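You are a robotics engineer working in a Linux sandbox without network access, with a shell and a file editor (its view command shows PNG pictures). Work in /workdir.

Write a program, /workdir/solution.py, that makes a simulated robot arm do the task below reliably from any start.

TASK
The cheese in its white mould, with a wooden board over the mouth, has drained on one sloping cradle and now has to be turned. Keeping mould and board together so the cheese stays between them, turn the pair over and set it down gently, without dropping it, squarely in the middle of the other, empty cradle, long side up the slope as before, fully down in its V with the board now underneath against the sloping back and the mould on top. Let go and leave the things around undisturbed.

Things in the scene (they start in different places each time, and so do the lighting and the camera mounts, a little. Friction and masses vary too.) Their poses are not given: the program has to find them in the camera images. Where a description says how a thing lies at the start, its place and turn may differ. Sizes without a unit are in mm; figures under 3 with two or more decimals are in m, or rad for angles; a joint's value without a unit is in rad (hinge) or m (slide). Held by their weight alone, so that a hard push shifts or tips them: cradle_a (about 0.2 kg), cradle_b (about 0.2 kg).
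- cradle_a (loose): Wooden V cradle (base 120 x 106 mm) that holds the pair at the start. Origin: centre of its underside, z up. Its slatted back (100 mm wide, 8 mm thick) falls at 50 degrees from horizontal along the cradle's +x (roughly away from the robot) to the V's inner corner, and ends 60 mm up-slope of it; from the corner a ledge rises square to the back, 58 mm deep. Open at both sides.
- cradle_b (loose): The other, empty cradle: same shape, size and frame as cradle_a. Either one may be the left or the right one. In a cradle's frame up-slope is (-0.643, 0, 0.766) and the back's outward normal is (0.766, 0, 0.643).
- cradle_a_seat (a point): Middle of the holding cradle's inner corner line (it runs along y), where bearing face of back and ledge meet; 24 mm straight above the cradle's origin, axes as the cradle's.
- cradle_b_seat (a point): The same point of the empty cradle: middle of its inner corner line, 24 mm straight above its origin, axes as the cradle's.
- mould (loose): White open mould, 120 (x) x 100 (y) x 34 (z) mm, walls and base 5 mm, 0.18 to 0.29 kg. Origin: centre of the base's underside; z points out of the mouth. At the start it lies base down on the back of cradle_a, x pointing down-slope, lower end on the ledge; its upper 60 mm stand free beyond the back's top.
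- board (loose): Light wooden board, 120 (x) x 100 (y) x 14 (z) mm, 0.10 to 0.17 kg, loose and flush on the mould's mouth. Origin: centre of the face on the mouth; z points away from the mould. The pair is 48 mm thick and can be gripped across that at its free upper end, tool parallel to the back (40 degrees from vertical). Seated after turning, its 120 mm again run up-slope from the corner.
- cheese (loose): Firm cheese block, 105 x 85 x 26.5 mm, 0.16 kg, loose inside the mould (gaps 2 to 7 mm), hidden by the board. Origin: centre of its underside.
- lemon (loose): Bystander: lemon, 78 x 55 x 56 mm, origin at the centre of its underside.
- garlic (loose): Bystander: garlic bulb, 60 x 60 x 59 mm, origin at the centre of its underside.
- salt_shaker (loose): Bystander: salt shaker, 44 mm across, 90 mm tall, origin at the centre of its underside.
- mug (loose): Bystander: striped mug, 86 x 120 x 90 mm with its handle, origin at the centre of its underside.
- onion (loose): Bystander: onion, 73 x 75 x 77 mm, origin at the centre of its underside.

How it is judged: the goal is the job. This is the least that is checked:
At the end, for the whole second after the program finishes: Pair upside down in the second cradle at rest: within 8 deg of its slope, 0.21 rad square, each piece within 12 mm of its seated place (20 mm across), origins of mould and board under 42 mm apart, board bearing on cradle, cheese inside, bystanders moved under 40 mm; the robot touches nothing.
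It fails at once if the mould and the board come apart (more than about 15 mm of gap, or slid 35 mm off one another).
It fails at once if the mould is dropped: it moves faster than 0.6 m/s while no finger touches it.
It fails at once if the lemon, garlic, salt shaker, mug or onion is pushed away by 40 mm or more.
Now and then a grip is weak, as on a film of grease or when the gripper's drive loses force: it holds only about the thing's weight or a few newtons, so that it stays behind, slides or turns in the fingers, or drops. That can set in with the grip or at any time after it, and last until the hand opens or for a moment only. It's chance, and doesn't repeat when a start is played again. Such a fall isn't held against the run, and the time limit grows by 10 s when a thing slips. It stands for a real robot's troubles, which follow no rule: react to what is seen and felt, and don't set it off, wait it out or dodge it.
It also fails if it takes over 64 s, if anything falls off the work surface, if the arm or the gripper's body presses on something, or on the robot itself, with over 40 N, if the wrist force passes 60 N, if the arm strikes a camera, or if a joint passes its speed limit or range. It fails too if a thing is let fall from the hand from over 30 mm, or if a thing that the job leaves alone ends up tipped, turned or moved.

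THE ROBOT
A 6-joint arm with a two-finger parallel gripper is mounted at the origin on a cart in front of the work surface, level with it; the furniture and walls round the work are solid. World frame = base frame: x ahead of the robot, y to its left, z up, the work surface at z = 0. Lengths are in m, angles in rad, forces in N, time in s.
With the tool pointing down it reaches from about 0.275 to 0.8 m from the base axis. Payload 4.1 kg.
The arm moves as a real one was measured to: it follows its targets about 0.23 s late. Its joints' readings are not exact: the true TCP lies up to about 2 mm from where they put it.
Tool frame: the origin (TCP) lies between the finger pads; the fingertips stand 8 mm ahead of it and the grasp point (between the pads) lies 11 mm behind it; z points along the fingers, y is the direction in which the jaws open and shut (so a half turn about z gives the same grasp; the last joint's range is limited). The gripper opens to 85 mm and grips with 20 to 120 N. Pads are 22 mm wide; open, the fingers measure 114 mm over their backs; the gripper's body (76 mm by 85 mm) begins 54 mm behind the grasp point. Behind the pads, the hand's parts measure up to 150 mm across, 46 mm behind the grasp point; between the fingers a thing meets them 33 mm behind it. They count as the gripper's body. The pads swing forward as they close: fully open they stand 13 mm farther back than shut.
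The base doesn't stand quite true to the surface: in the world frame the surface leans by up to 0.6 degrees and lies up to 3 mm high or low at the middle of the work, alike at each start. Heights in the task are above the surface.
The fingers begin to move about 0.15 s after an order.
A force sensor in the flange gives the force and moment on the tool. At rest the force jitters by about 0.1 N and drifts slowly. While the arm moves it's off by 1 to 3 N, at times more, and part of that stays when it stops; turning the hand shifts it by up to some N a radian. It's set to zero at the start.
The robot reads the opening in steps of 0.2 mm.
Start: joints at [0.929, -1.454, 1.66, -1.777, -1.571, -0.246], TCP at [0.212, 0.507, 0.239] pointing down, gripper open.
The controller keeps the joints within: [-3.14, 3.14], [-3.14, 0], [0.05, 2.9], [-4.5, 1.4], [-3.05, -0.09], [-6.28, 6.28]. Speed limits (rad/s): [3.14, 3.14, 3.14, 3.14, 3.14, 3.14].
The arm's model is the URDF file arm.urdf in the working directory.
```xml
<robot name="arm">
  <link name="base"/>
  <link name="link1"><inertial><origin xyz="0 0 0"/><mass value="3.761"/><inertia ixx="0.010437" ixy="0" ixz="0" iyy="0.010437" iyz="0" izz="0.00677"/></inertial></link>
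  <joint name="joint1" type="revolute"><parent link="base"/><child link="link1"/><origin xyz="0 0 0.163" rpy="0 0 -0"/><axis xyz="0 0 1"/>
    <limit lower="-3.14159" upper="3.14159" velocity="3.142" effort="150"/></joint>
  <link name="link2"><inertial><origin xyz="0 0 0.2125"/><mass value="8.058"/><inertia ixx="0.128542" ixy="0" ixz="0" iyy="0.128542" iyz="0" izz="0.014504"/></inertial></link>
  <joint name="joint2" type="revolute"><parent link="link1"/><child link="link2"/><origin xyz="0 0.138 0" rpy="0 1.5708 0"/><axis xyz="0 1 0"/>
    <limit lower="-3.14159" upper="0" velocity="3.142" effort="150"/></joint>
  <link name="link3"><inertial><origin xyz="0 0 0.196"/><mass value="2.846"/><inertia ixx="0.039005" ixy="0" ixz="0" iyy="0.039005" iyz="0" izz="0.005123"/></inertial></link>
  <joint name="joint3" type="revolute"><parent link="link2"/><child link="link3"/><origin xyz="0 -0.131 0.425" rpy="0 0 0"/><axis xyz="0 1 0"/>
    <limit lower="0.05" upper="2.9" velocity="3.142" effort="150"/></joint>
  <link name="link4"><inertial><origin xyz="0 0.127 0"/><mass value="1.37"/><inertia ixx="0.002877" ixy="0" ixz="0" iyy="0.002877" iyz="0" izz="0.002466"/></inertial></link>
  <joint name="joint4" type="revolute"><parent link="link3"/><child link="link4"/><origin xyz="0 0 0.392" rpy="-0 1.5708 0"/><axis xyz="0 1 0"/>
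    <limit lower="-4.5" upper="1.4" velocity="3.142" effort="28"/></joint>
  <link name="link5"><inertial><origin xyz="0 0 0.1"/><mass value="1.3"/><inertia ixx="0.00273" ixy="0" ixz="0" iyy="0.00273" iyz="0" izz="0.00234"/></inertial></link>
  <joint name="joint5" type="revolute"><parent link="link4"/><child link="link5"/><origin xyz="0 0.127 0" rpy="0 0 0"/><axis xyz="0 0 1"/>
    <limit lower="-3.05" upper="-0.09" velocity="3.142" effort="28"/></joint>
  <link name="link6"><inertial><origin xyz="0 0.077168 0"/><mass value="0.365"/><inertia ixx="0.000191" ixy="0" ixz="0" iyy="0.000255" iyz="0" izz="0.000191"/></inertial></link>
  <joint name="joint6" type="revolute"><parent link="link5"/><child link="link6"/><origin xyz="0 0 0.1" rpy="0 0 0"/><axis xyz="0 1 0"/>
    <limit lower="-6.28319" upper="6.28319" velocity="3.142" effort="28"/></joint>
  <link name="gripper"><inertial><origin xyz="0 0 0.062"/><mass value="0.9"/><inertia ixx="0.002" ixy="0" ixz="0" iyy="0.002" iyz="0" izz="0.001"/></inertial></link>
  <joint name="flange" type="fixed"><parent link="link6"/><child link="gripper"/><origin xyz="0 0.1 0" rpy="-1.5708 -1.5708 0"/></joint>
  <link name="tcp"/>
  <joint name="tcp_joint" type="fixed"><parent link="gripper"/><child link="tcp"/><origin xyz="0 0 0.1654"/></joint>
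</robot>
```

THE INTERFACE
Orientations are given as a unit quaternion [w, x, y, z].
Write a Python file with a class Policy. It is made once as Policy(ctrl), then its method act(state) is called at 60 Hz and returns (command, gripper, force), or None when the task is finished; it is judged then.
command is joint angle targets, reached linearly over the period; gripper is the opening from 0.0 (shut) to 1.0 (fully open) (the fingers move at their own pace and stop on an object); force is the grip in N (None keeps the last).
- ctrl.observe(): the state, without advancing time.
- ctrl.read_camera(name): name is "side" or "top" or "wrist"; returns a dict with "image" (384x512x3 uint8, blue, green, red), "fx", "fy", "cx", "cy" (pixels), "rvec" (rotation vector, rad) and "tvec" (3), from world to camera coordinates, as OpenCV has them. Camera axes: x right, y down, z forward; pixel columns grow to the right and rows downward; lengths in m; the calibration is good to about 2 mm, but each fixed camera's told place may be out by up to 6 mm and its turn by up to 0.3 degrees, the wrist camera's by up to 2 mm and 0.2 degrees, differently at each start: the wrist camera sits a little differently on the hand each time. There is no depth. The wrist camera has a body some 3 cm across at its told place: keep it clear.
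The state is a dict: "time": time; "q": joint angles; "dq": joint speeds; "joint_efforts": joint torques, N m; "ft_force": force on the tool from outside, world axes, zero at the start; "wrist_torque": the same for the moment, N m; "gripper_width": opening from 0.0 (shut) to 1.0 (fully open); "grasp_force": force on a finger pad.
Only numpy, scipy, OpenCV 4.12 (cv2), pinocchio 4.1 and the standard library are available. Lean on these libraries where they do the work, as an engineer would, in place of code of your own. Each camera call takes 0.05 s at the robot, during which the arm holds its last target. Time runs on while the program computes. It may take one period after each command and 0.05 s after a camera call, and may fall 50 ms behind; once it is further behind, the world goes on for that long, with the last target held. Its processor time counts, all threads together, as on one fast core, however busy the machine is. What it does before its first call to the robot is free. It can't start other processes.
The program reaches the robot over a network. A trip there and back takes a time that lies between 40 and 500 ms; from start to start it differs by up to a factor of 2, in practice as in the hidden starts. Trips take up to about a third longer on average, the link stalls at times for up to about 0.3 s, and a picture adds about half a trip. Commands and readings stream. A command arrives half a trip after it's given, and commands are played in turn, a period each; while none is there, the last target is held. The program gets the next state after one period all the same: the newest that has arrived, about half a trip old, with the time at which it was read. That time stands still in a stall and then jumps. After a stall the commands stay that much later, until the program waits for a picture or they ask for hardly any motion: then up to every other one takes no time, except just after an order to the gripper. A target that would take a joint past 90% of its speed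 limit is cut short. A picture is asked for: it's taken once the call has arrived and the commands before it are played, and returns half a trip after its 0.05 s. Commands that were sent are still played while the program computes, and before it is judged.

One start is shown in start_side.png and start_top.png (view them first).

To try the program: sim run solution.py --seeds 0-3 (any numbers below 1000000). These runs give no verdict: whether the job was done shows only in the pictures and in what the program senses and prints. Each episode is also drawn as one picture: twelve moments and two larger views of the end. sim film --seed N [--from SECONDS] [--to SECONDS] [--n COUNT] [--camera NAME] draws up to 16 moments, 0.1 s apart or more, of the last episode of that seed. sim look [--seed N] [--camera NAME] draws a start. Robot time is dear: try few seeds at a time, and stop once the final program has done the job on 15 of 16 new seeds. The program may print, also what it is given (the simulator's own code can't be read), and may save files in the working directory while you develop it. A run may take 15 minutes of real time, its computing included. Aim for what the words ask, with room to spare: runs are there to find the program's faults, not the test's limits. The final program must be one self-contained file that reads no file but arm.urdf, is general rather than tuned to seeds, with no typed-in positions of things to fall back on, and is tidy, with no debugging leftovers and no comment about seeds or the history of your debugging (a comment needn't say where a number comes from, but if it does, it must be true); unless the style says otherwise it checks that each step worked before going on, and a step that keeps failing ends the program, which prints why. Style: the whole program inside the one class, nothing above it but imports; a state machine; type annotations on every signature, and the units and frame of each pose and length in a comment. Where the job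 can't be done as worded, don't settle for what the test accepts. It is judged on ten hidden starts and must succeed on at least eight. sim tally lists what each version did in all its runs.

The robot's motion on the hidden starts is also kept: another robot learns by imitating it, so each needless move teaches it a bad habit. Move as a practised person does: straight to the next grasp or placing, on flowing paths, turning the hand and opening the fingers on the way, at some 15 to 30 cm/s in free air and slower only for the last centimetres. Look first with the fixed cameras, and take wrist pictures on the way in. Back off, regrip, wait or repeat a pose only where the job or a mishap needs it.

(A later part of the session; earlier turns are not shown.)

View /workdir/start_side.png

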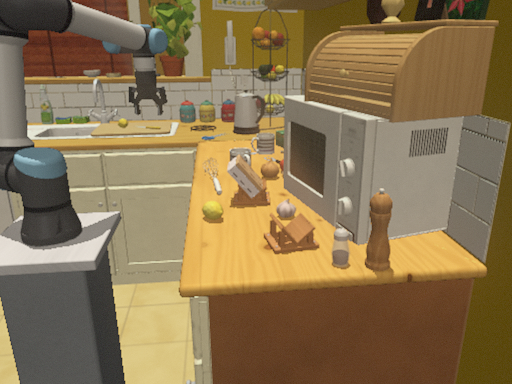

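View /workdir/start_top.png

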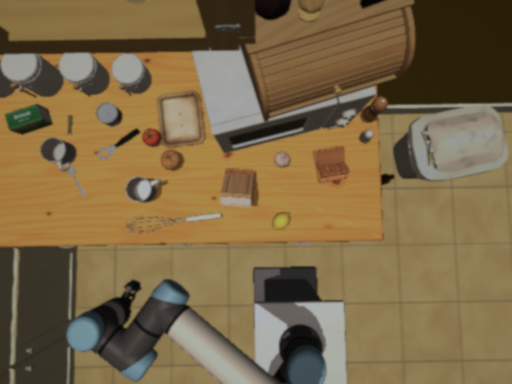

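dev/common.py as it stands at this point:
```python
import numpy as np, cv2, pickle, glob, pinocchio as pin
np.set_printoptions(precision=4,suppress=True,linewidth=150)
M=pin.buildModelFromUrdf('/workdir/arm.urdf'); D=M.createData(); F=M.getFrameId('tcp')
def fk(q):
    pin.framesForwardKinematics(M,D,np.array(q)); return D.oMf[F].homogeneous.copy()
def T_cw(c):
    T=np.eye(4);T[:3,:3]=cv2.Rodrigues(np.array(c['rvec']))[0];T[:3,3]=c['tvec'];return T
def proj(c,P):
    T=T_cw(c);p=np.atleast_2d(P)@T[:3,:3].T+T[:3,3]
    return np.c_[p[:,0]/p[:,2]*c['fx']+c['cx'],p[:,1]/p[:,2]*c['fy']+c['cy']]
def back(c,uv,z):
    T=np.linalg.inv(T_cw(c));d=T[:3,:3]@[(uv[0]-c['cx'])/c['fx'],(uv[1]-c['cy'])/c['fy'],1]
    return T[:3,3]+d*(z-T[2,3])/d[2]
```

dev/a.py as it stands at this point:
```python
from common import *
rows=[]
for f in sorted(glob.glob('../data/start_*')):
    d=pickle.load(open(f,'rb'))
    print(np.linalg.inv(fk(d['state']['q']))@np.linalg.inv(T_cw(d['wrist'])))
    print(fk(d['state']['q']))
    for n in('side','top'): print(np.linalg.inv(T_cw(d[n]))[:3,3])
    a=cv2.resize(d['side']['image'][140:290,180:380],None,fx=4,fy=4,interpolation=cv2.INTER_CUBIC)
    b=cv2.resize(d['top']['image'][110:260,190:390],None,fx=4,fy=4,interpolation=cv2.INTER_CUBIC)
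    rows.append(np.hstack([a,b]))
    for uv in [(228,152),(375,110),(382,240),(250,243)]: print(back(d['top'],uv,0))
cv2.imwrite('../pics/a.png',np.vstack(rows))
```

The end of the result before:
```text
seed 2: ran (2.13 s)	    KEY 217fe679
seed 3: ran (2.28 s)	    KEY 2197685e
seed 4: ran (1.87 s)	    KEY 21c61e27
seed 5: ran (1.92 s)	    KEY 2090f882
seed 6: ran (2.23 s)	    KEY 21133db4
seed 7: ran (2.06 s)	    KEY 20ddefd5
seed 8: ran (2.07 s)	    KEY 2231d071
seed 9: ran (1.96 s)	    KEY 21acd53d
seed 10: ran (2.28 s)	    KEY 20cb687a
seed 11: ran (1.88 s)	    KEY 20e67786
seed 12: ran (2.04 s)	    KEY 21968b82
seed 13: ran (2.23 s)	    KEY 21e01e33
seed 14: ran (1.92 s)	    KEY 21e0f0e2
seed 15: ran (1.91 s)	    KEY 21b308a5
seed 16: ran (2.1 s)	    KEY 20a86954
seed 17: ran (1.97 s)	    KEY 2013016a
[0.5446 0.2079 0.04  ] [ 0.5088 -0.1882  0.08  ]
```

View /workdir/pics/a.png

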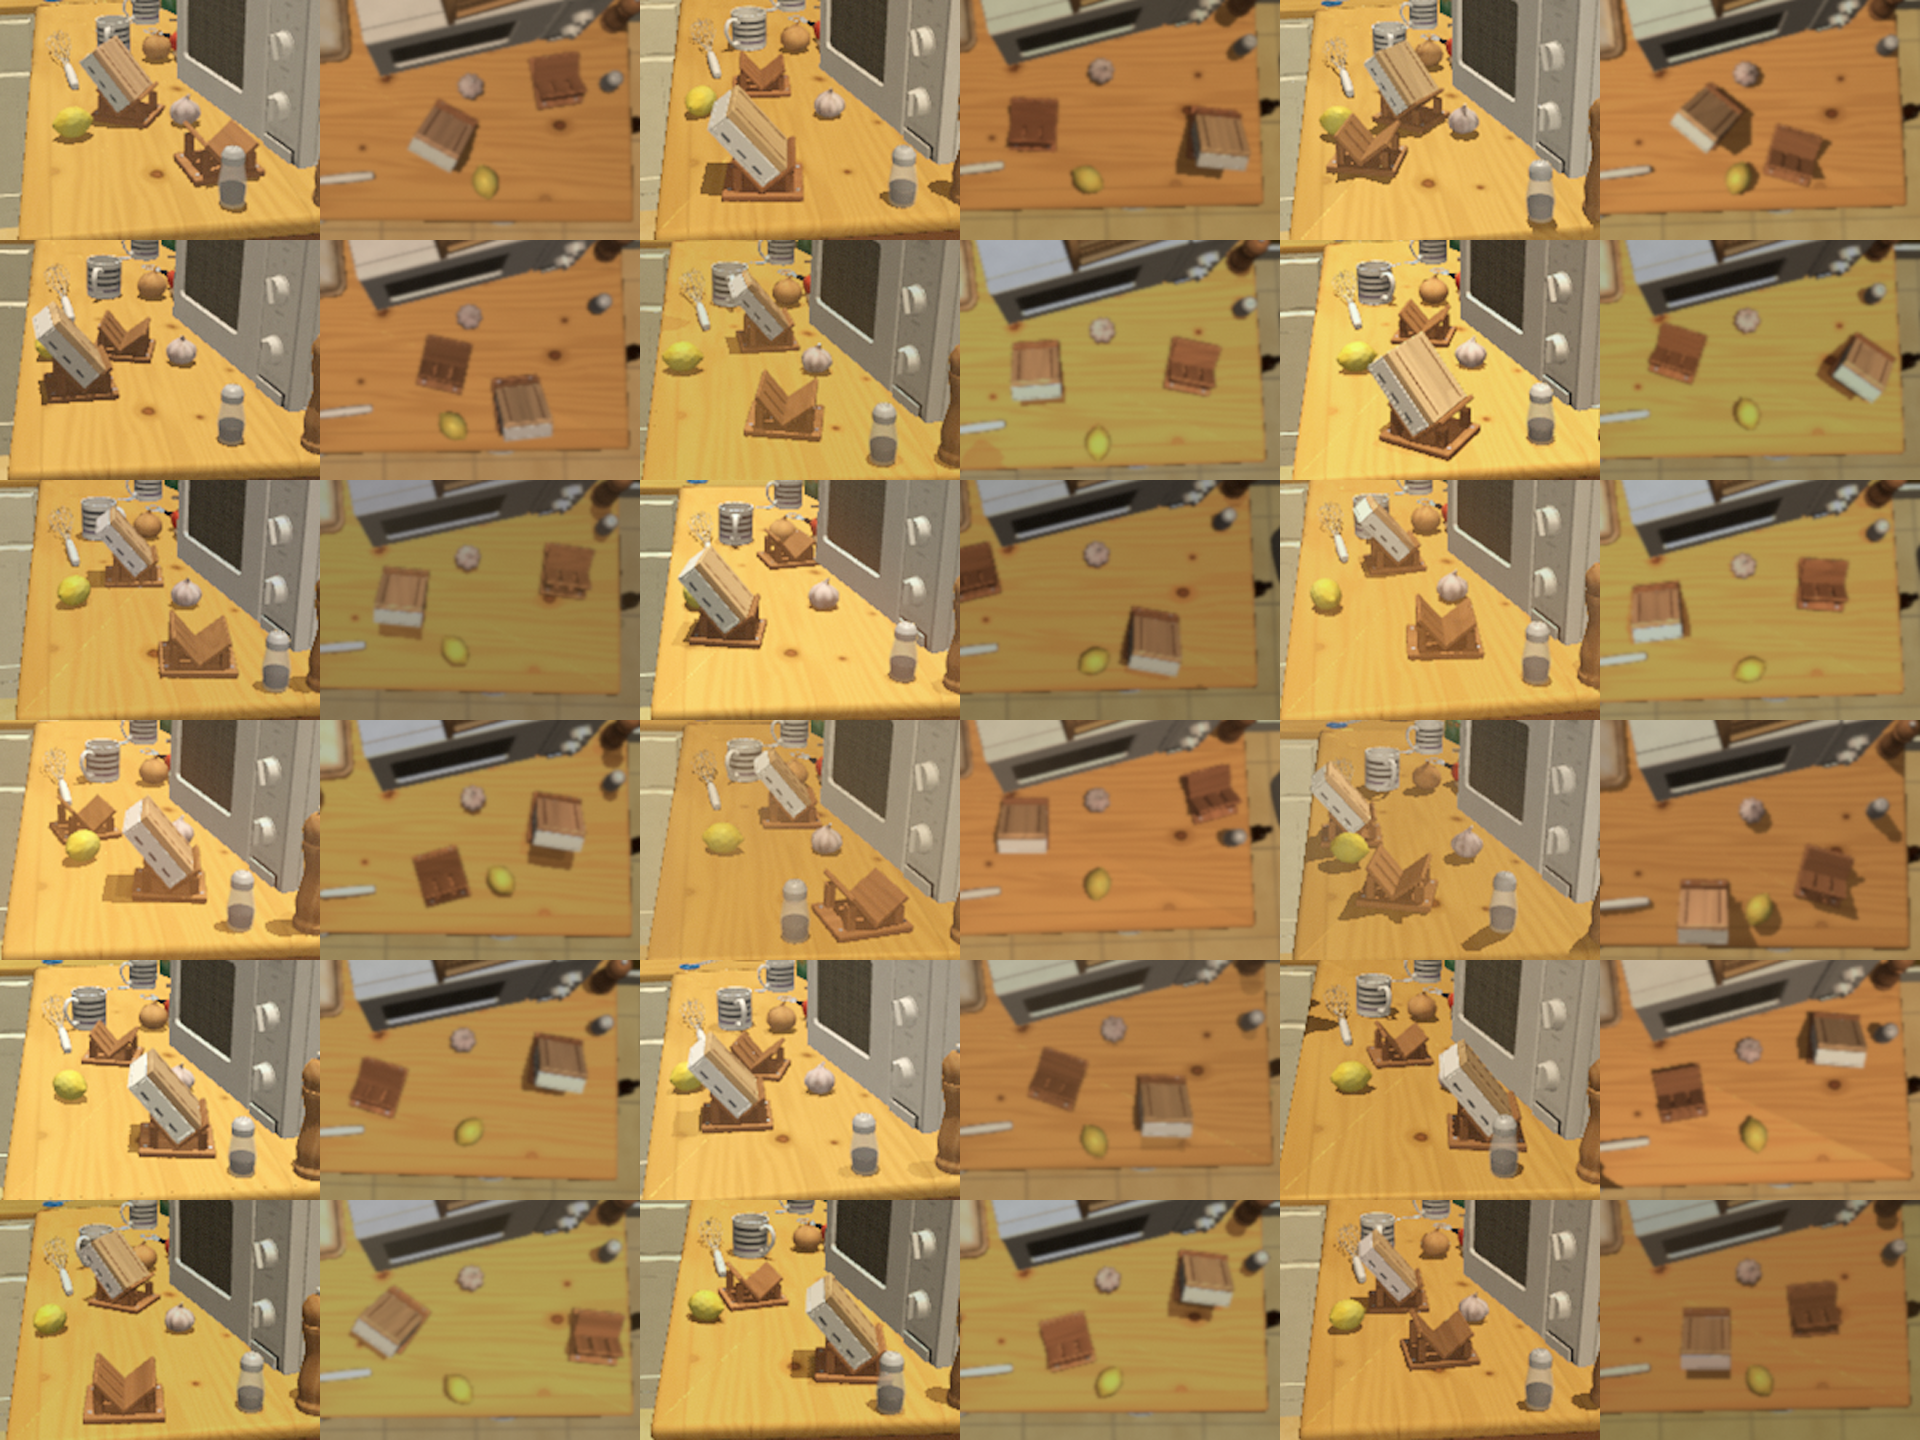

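```bash
cd /workdir; cat > dev/close.py <<'E'
import numpy as np, pickle, pinocchio as pin
from scipy.spatial.transform import Rotation as Ro
M=pin.buildModelFromUrdf('arm.urdf'); D=M.createData(); F=M.getFrameId('tcp')
def ik(T,q):
    q=q.copy()
    for i in range(100):
        pin.framesForwardKinematics(M,D,q); e=pin.log(D.oMf[F].actInv(pin.SE3(T))).vector
        J=pin.computeFrameJacobian(M,D,q,F); d=np.linalg.solve(J.T@J+1e-5*np.eye(6),J.T@e); q+=d*min(1,.2/np.abs(d).max())
        if np.abs(e).max()<1e-6: break
    return q
def pose(p,tilt,az,roll):
    R=Ro.from_euler('z',az,degrees=True).as_matrix()@Ro.from_euler('y',-tilt,degrees=True).as_matrix()@np.array([[0,1,0],[1,0,0],[0,0,-1.]])@Ro.from_euler('z',roll,degrees=True).as_matrix()
    T=np.eye(4);T[:3,:3]=R;T[:3,3]=p;return T
W=[pose([.46,.27,.2],30,-50,-60),pose([.53,.33,.13],45,-90,-90),pose([.51,.19,.15],10,0,-60),pose([.45,.18,.13],40,0,0),pose([.42,.0,.24],30,0,0),pose([.41,-.19,.19],40,5,0),pose([.44,-.19,.15],40,5,0),pose([.48,-.05,.17],40,-70,-80)]
class Policy:
    def __init__(s, ctrl): s.c=ctrl; s.g=s.run()
    def run(s):
        q=s.c.observe()['q'].copy(); out=[];log=[]
        for i,T in enumerate(W):
            q1=ik(T,q); n=int(60*max(1,np.abs(q1-q).max()*1.3)); print(q1.round(2))
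            for k in range(n+(30 if i%2 else 0)):
                t=min(1,(k+1)/n); c=q+(q1-q)*t**3*(10-15*t+6*t*t); log.append((c,s.st)); yield c,1.0,None
            q=q1; c=s.c.read_camera('wrist'); c['q']=q1; c['st']=s.c.observe(); out.append(c)
        pickle.dump((out,log),open('data/close.pkl','wb'))
    def act(s, st):
        s.st=st; return next(s.g,None)
E
python - <<'E'
import sys; sys.path.insert(0,'dev')
from close import *
q=np.array([0.929, -1.454, 1.66, -1.777, -1.571, -0.246])
for T in W:
    q1=ik(T,q); zs=[]
    for t in np.linspace(0,1,10):
        pin.framesForwardKinematics(M,D,q+(q1-q)*t); zs.append(D.oMf[F].translation[2])
    q=q1; print(q.round(2),min(zs),[D.oMi[j].translation.round(2) for j in (4,5,6)])
E
```

```text
[ 0.52 -1.44  1.87 -2.1  -2.09 -1.25] 0.19999999999928617 [array([0.35, 0.21, 0.42]), array([0.29, 0.32, 0.42]), array([0.37, 0.37, 0.43])]
[ 0.59 -0.88  1.21 -1.39 -2.2  -0.81] 0.12999999999995085 [array([0.53, 0.36, 0.37]), array([0.46, 0.47, 0.37]), array([0.53, 0.52, 0.32])]
[ 0.12 -1.47  1.98 -2.26 -1.59 -2.5 ] 0.12932753133837874 [array([0.38, 0.05, 0.39]), array([0.37, 0.18, 0.39]), array([0.46, 0.19, 0.41])]
[ 0.16 -1.57  2.52 -3.21 -1.67 -1.45] 0.12567704467861593 [array([0.22, 0.04, 0.27]), array([0.2 , 0.17, 0.27]), array([0.28, 0.18, 0.33])]
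[-0.49 -2.09  2.37 -2.32 -1.34 -2.  ] 0.13000000006400067 [array([ 0.15, -0.07,  0.42]), array([0.21, 0.04, 0.42]), array([0.29, 0.  , 0.47])]
[-1.15 -1.94  2.45 -2.36 -0.92 -2.71] 0.1899999999899588 [array([ 0.08, -0.17,  0.37]), array([ 0.2 , -0.12,  0.37]), array([ 0.24, -0.2 ,  0.39])]
[-1.06 -1.75  2.48 -2.63 -0.95 -2.6 ] 0.15000000010462133 [array([ 0.11, -0.19,  0.32]), array([ 0.22, -0.12,  0.32]), array([ 0.27, -0.2 ,  0.35])]
[-0.06 -1.54  2.21 -2.57 -2.2  -1.91] 0.11382871899031166 [array([ 0.32, -0.01,  0.34]), array([0.33, 0.12, 0.34]), array([0.42, 0.11, 0.37])]
```

```bash
cd /workdir; sed -i 's/pose(\[.41,-.19,.19\],40,5,0),pose(\[.44,-.19,.15\],40,5,0),pose(\[.48,-.05,.17\],40,-70,-80)/pose([.42,-.11,.22],40,5,0),pose([.41,-.19,.19],40,5,0)/' dev/close.py; sim run dev/close.py --seeds 1; cd dev; python - <<'E'
from common import *
out,log=pickle.load(open('../data/close.pkl','rb'))
ims=[c['image'] for c in out]
cv2.imwrite('../pics/a.png',np.vstack([np.hstack([cv2.resize(i,None,fx=2,fy=2,interpolation=cv2.INTER_CUBIC) for i in ims[k:k+2]]) for k in (0,2)]))
cv2.imwrite('../pics/b.png',np.vstack([np.hstack([cv2.resize(i,None,fx=2,fy=2,interpolation=cv2.INTER_CUBIC) for i in (ims+ims)[k:k+2]]) for k in (4,6)]))
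for c in out: print((np.linalg.inv(fk(c['q']))@np.linalg.inv(T_cw(c)))[:3,3], c['st']['ft_force'],c['st']['wrist_torque'],c['st']['time'])
E
```

View /workdir/pics/a.png

View /workdir/pics/b.png

```text
seed 1: ran (14.51 s)
  peaks (forces smoothed over 0.04 s; joint_speed as a share of its limit): {'wrist_N': 1.08, 'joint_speed': 0.44}
  printed:
    [ 0.52 -1.44  1.87 -2.1  -2.09 -1.25]
    [ 0.59 -0.88  1.21 -1.39 -2.2  -0.81]
    [ 0.12 -1.47  1.98 -2.26 -1.59 -2.5 ]
    [ 0.16 -1.57  2.52 -3.21 -1.67 -1.45]
    [-0.49 -2.09  2.37 -2.32 -1.34 -2.  ]
    [-0.96 -2.09  2.47 -2.35 -0.98 -2.5 ]
    [-1.15 -1.94  2.45 -2.36 -0.92 -2.71]
seed 1 drawn, picture: /workdir/pics/film_19_1.png
1 run
[ 0.0798  0.0142 -0.1489] [0.1874 6.3334 1.9725] [0.6614 0.4875 0.0206] 1.5833
[ 0.0667  0.0162 -0.1356] [1.9009 7.3078 1.3641] [ 1.2803 -0.0407  0.027 ] 3.4667
[ 0.0664  0.0217 -0.1344] [0.9364 9.5495 1.1924] [ 0.077   0.2908 -0.1212] 6.0333
[ 0.0671  0.0164 -0.1354] [-2.7234  2.5057  3.1321] [0.0569 1.0277 0.0568] 8.2917
[ 0.0782  0.0182 -0.1223] [-1.5789  2.0053  3.0472] [0.0217 0.7995 0.0136] 9.8083
[ 0.0673  0.0165 -0.1355] [-2.5117  2.528   2.7936] [-0.0254  1.0197  0.0502] 11.7
[ 0.0762  0.021  -0.1365] [-2.7808  2.7978  2.824 ] [-0.0573  1.0253  0.0317] 13.1
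```

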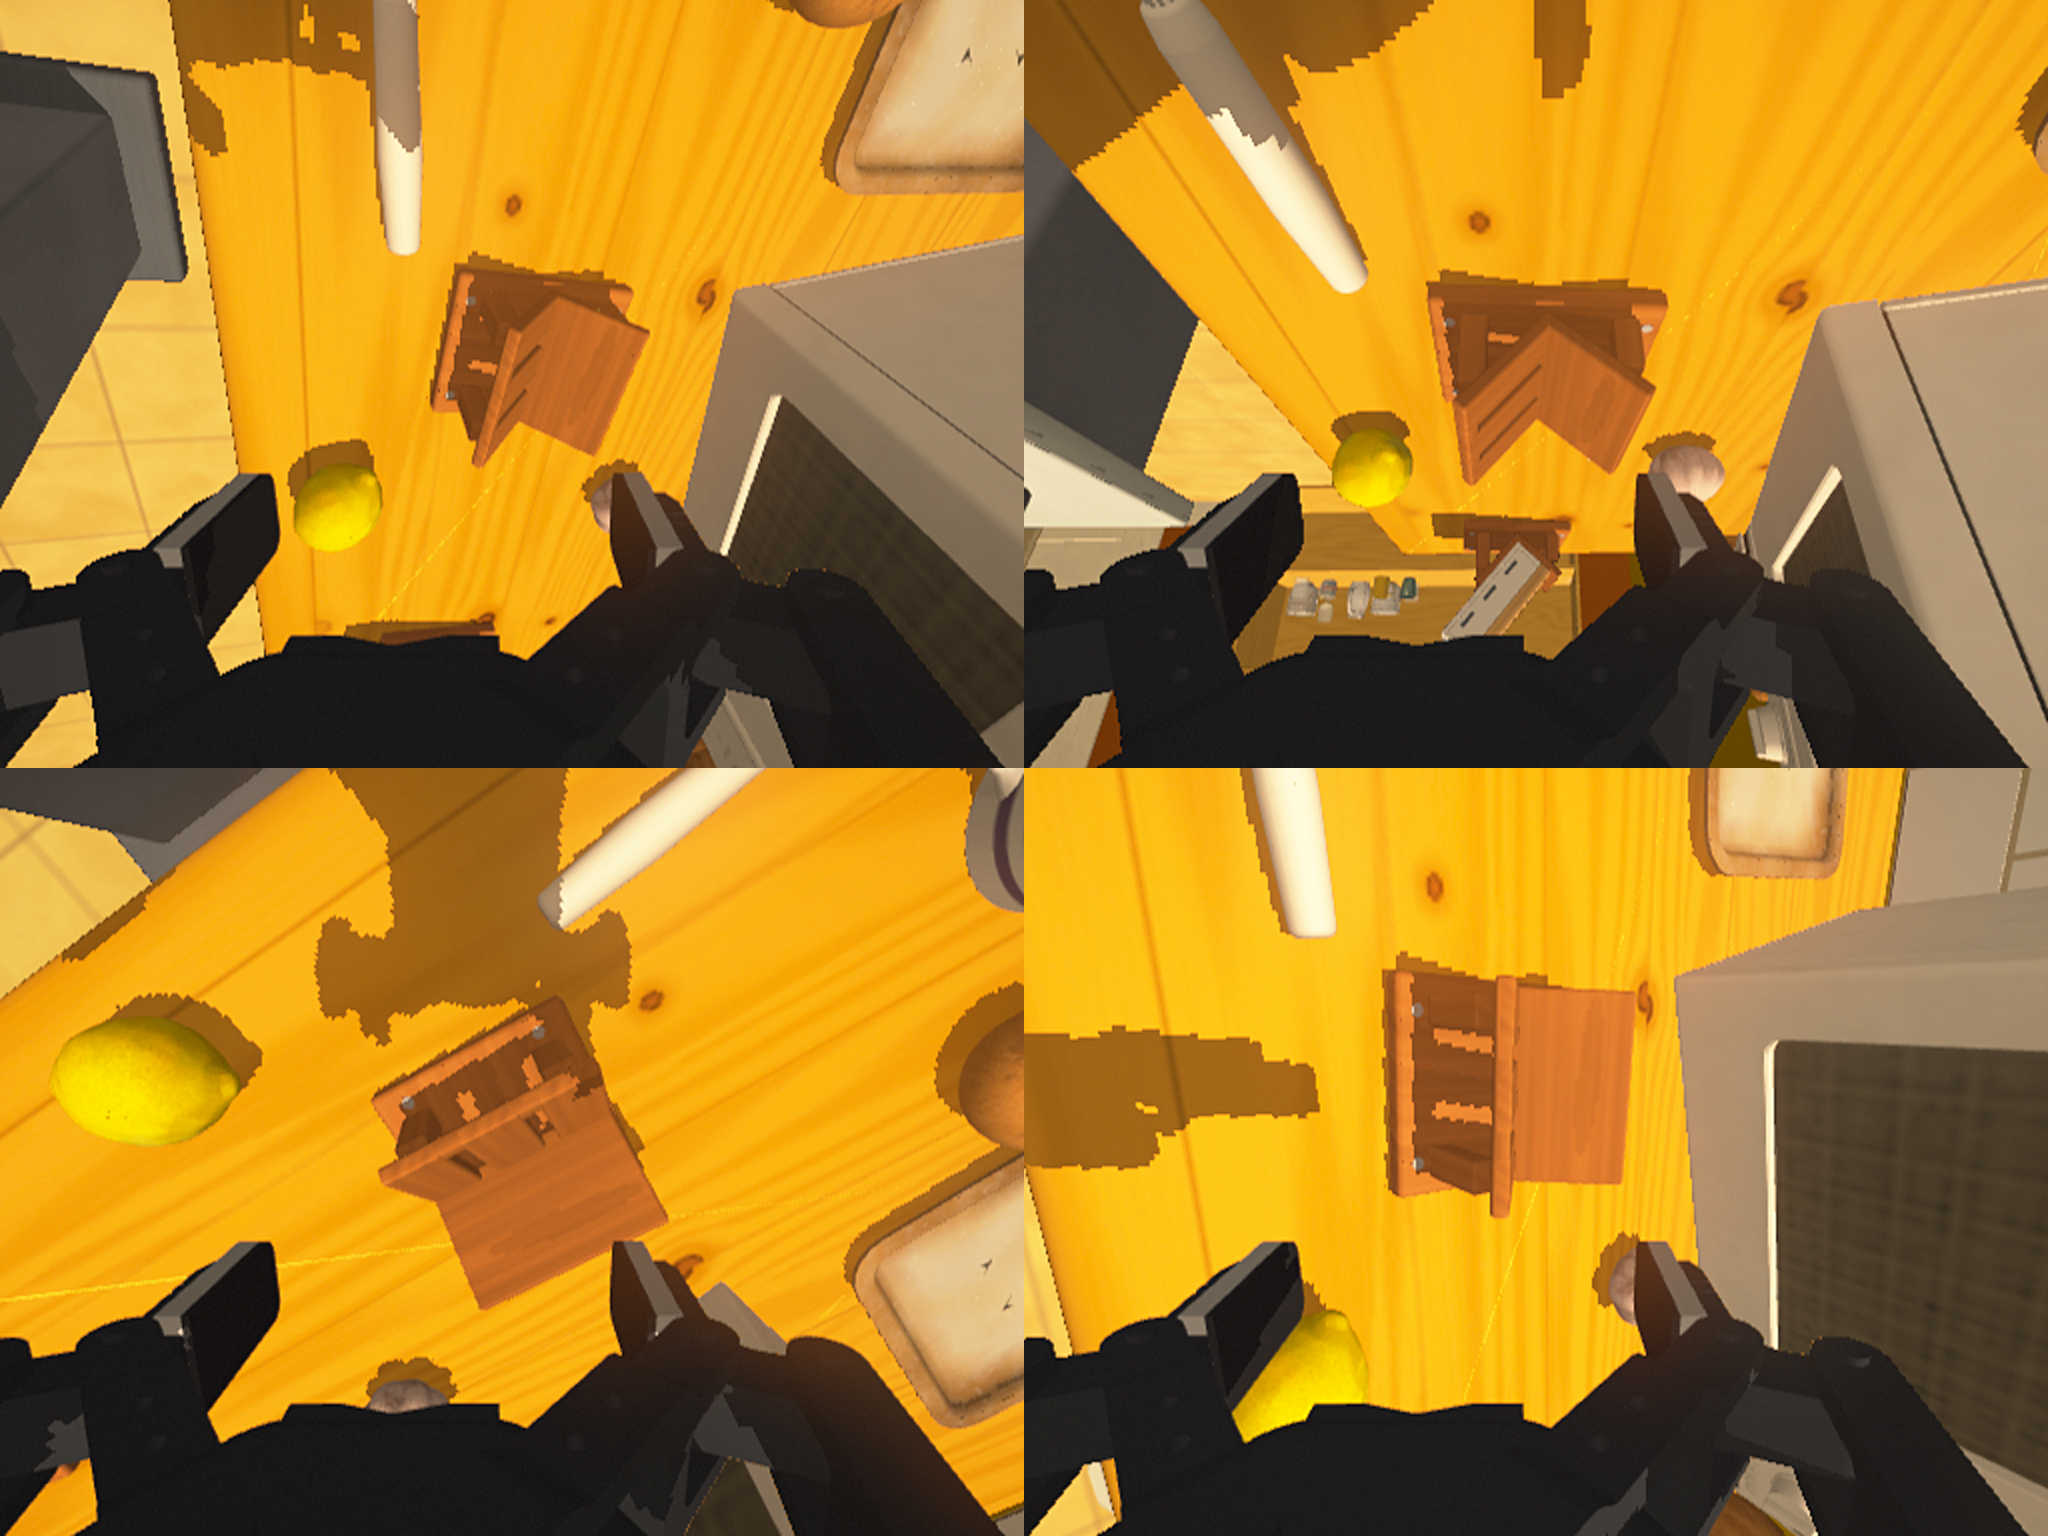

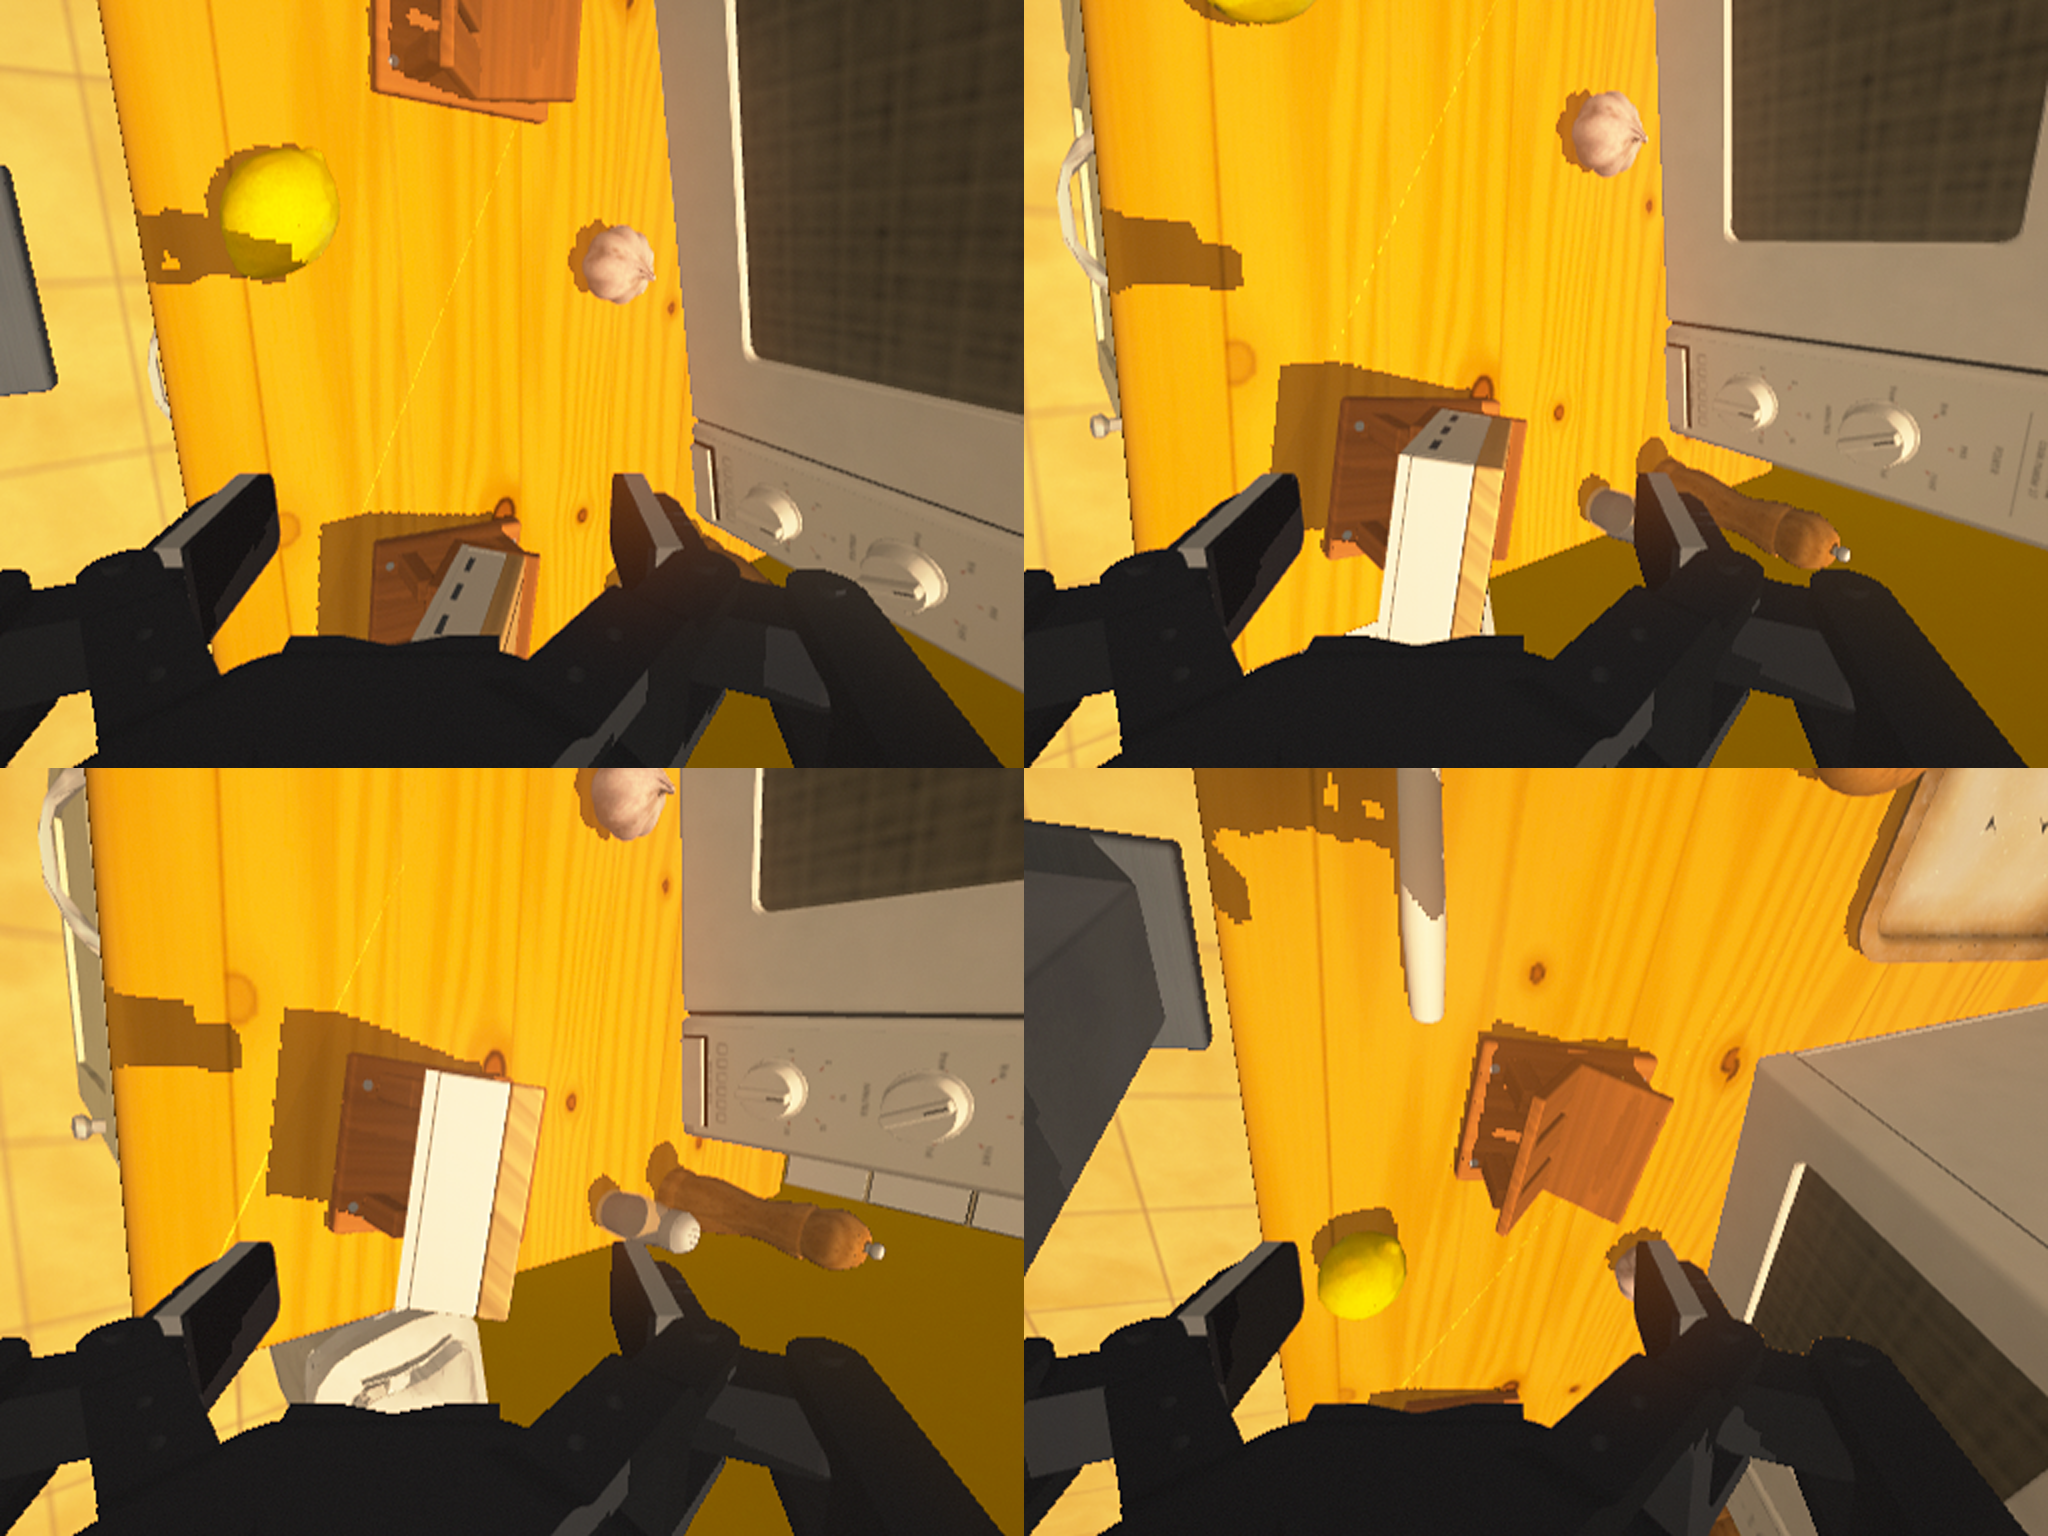

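```bash
cd /workdir/dev; cat > a.py <<'E'
from common import *
rows=[]
for s in (0,4,5,6,10,11,14,15):
    d=pickle.load(open(f'../data/s{s:03d}.pkl','rb')); row=[]
    for n,sl in (('side',np.s_[140:290,180:380]),('top',np.s_[110:260,170:390])):
        c=d[n]; L=np.log(c['image'].astype(np.float32)+8)
        g=np.stack(np.meshgrid(np.linspace(.42,.7,20),np.linspace(-.25,.3,30),[0]),-1).reshape(-1,3); uv=proj(c,g).astype(int)
        m=np.median(L[uv[:,1],uv[:,0]],0); print(s,n,np.exp(m)-8); L=L-m
        red=L[...,2]-L[...,1]; blue=L[...,0]-L[...,2]
        row+=[c['image'][sl],cv2.applyColorMap(np.clip(128+red[sl]*300,0,255).astype(np.uint8),cv2.COLORMAP_JET),cv2.applyColorMap(np.clip(64+blue[sl]*128,0,255).astype(np.uint8),cv2.COLORMAP_JET)]
    rows.append(np.hstack(row))
cv2.imwrite('../pics/a.png',cv2.resize(np.vstack(rows),None,fx=1.5,fy=1.5))
E
python a.py
```

View /workdir/pics/a.png

```text
0 side [ 90. 176. 225.]
0 top [ 66. 123. 179.]
4 side [ 82. 174. 215.]
4 top [ 76. 149. 176.]
5 side [104. 194. 233.]
5 top [ 73. 147. 173.]
6 side [ 84. 171. 218.]
6 top [ 66.     127.4991 155.    ]
10 side [ 78. 159. 209.]
10 top [ 68. 127. 189.]
11 side [ 77.     154.     201.4994]
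11 top [ 62. 117. 173.]
14 side [ 73. 156. 207.]
14 top [ 68. 128. 190.]
15 side [ 82. 174. 214.]
15 top [ 79. 154. 178.]
```

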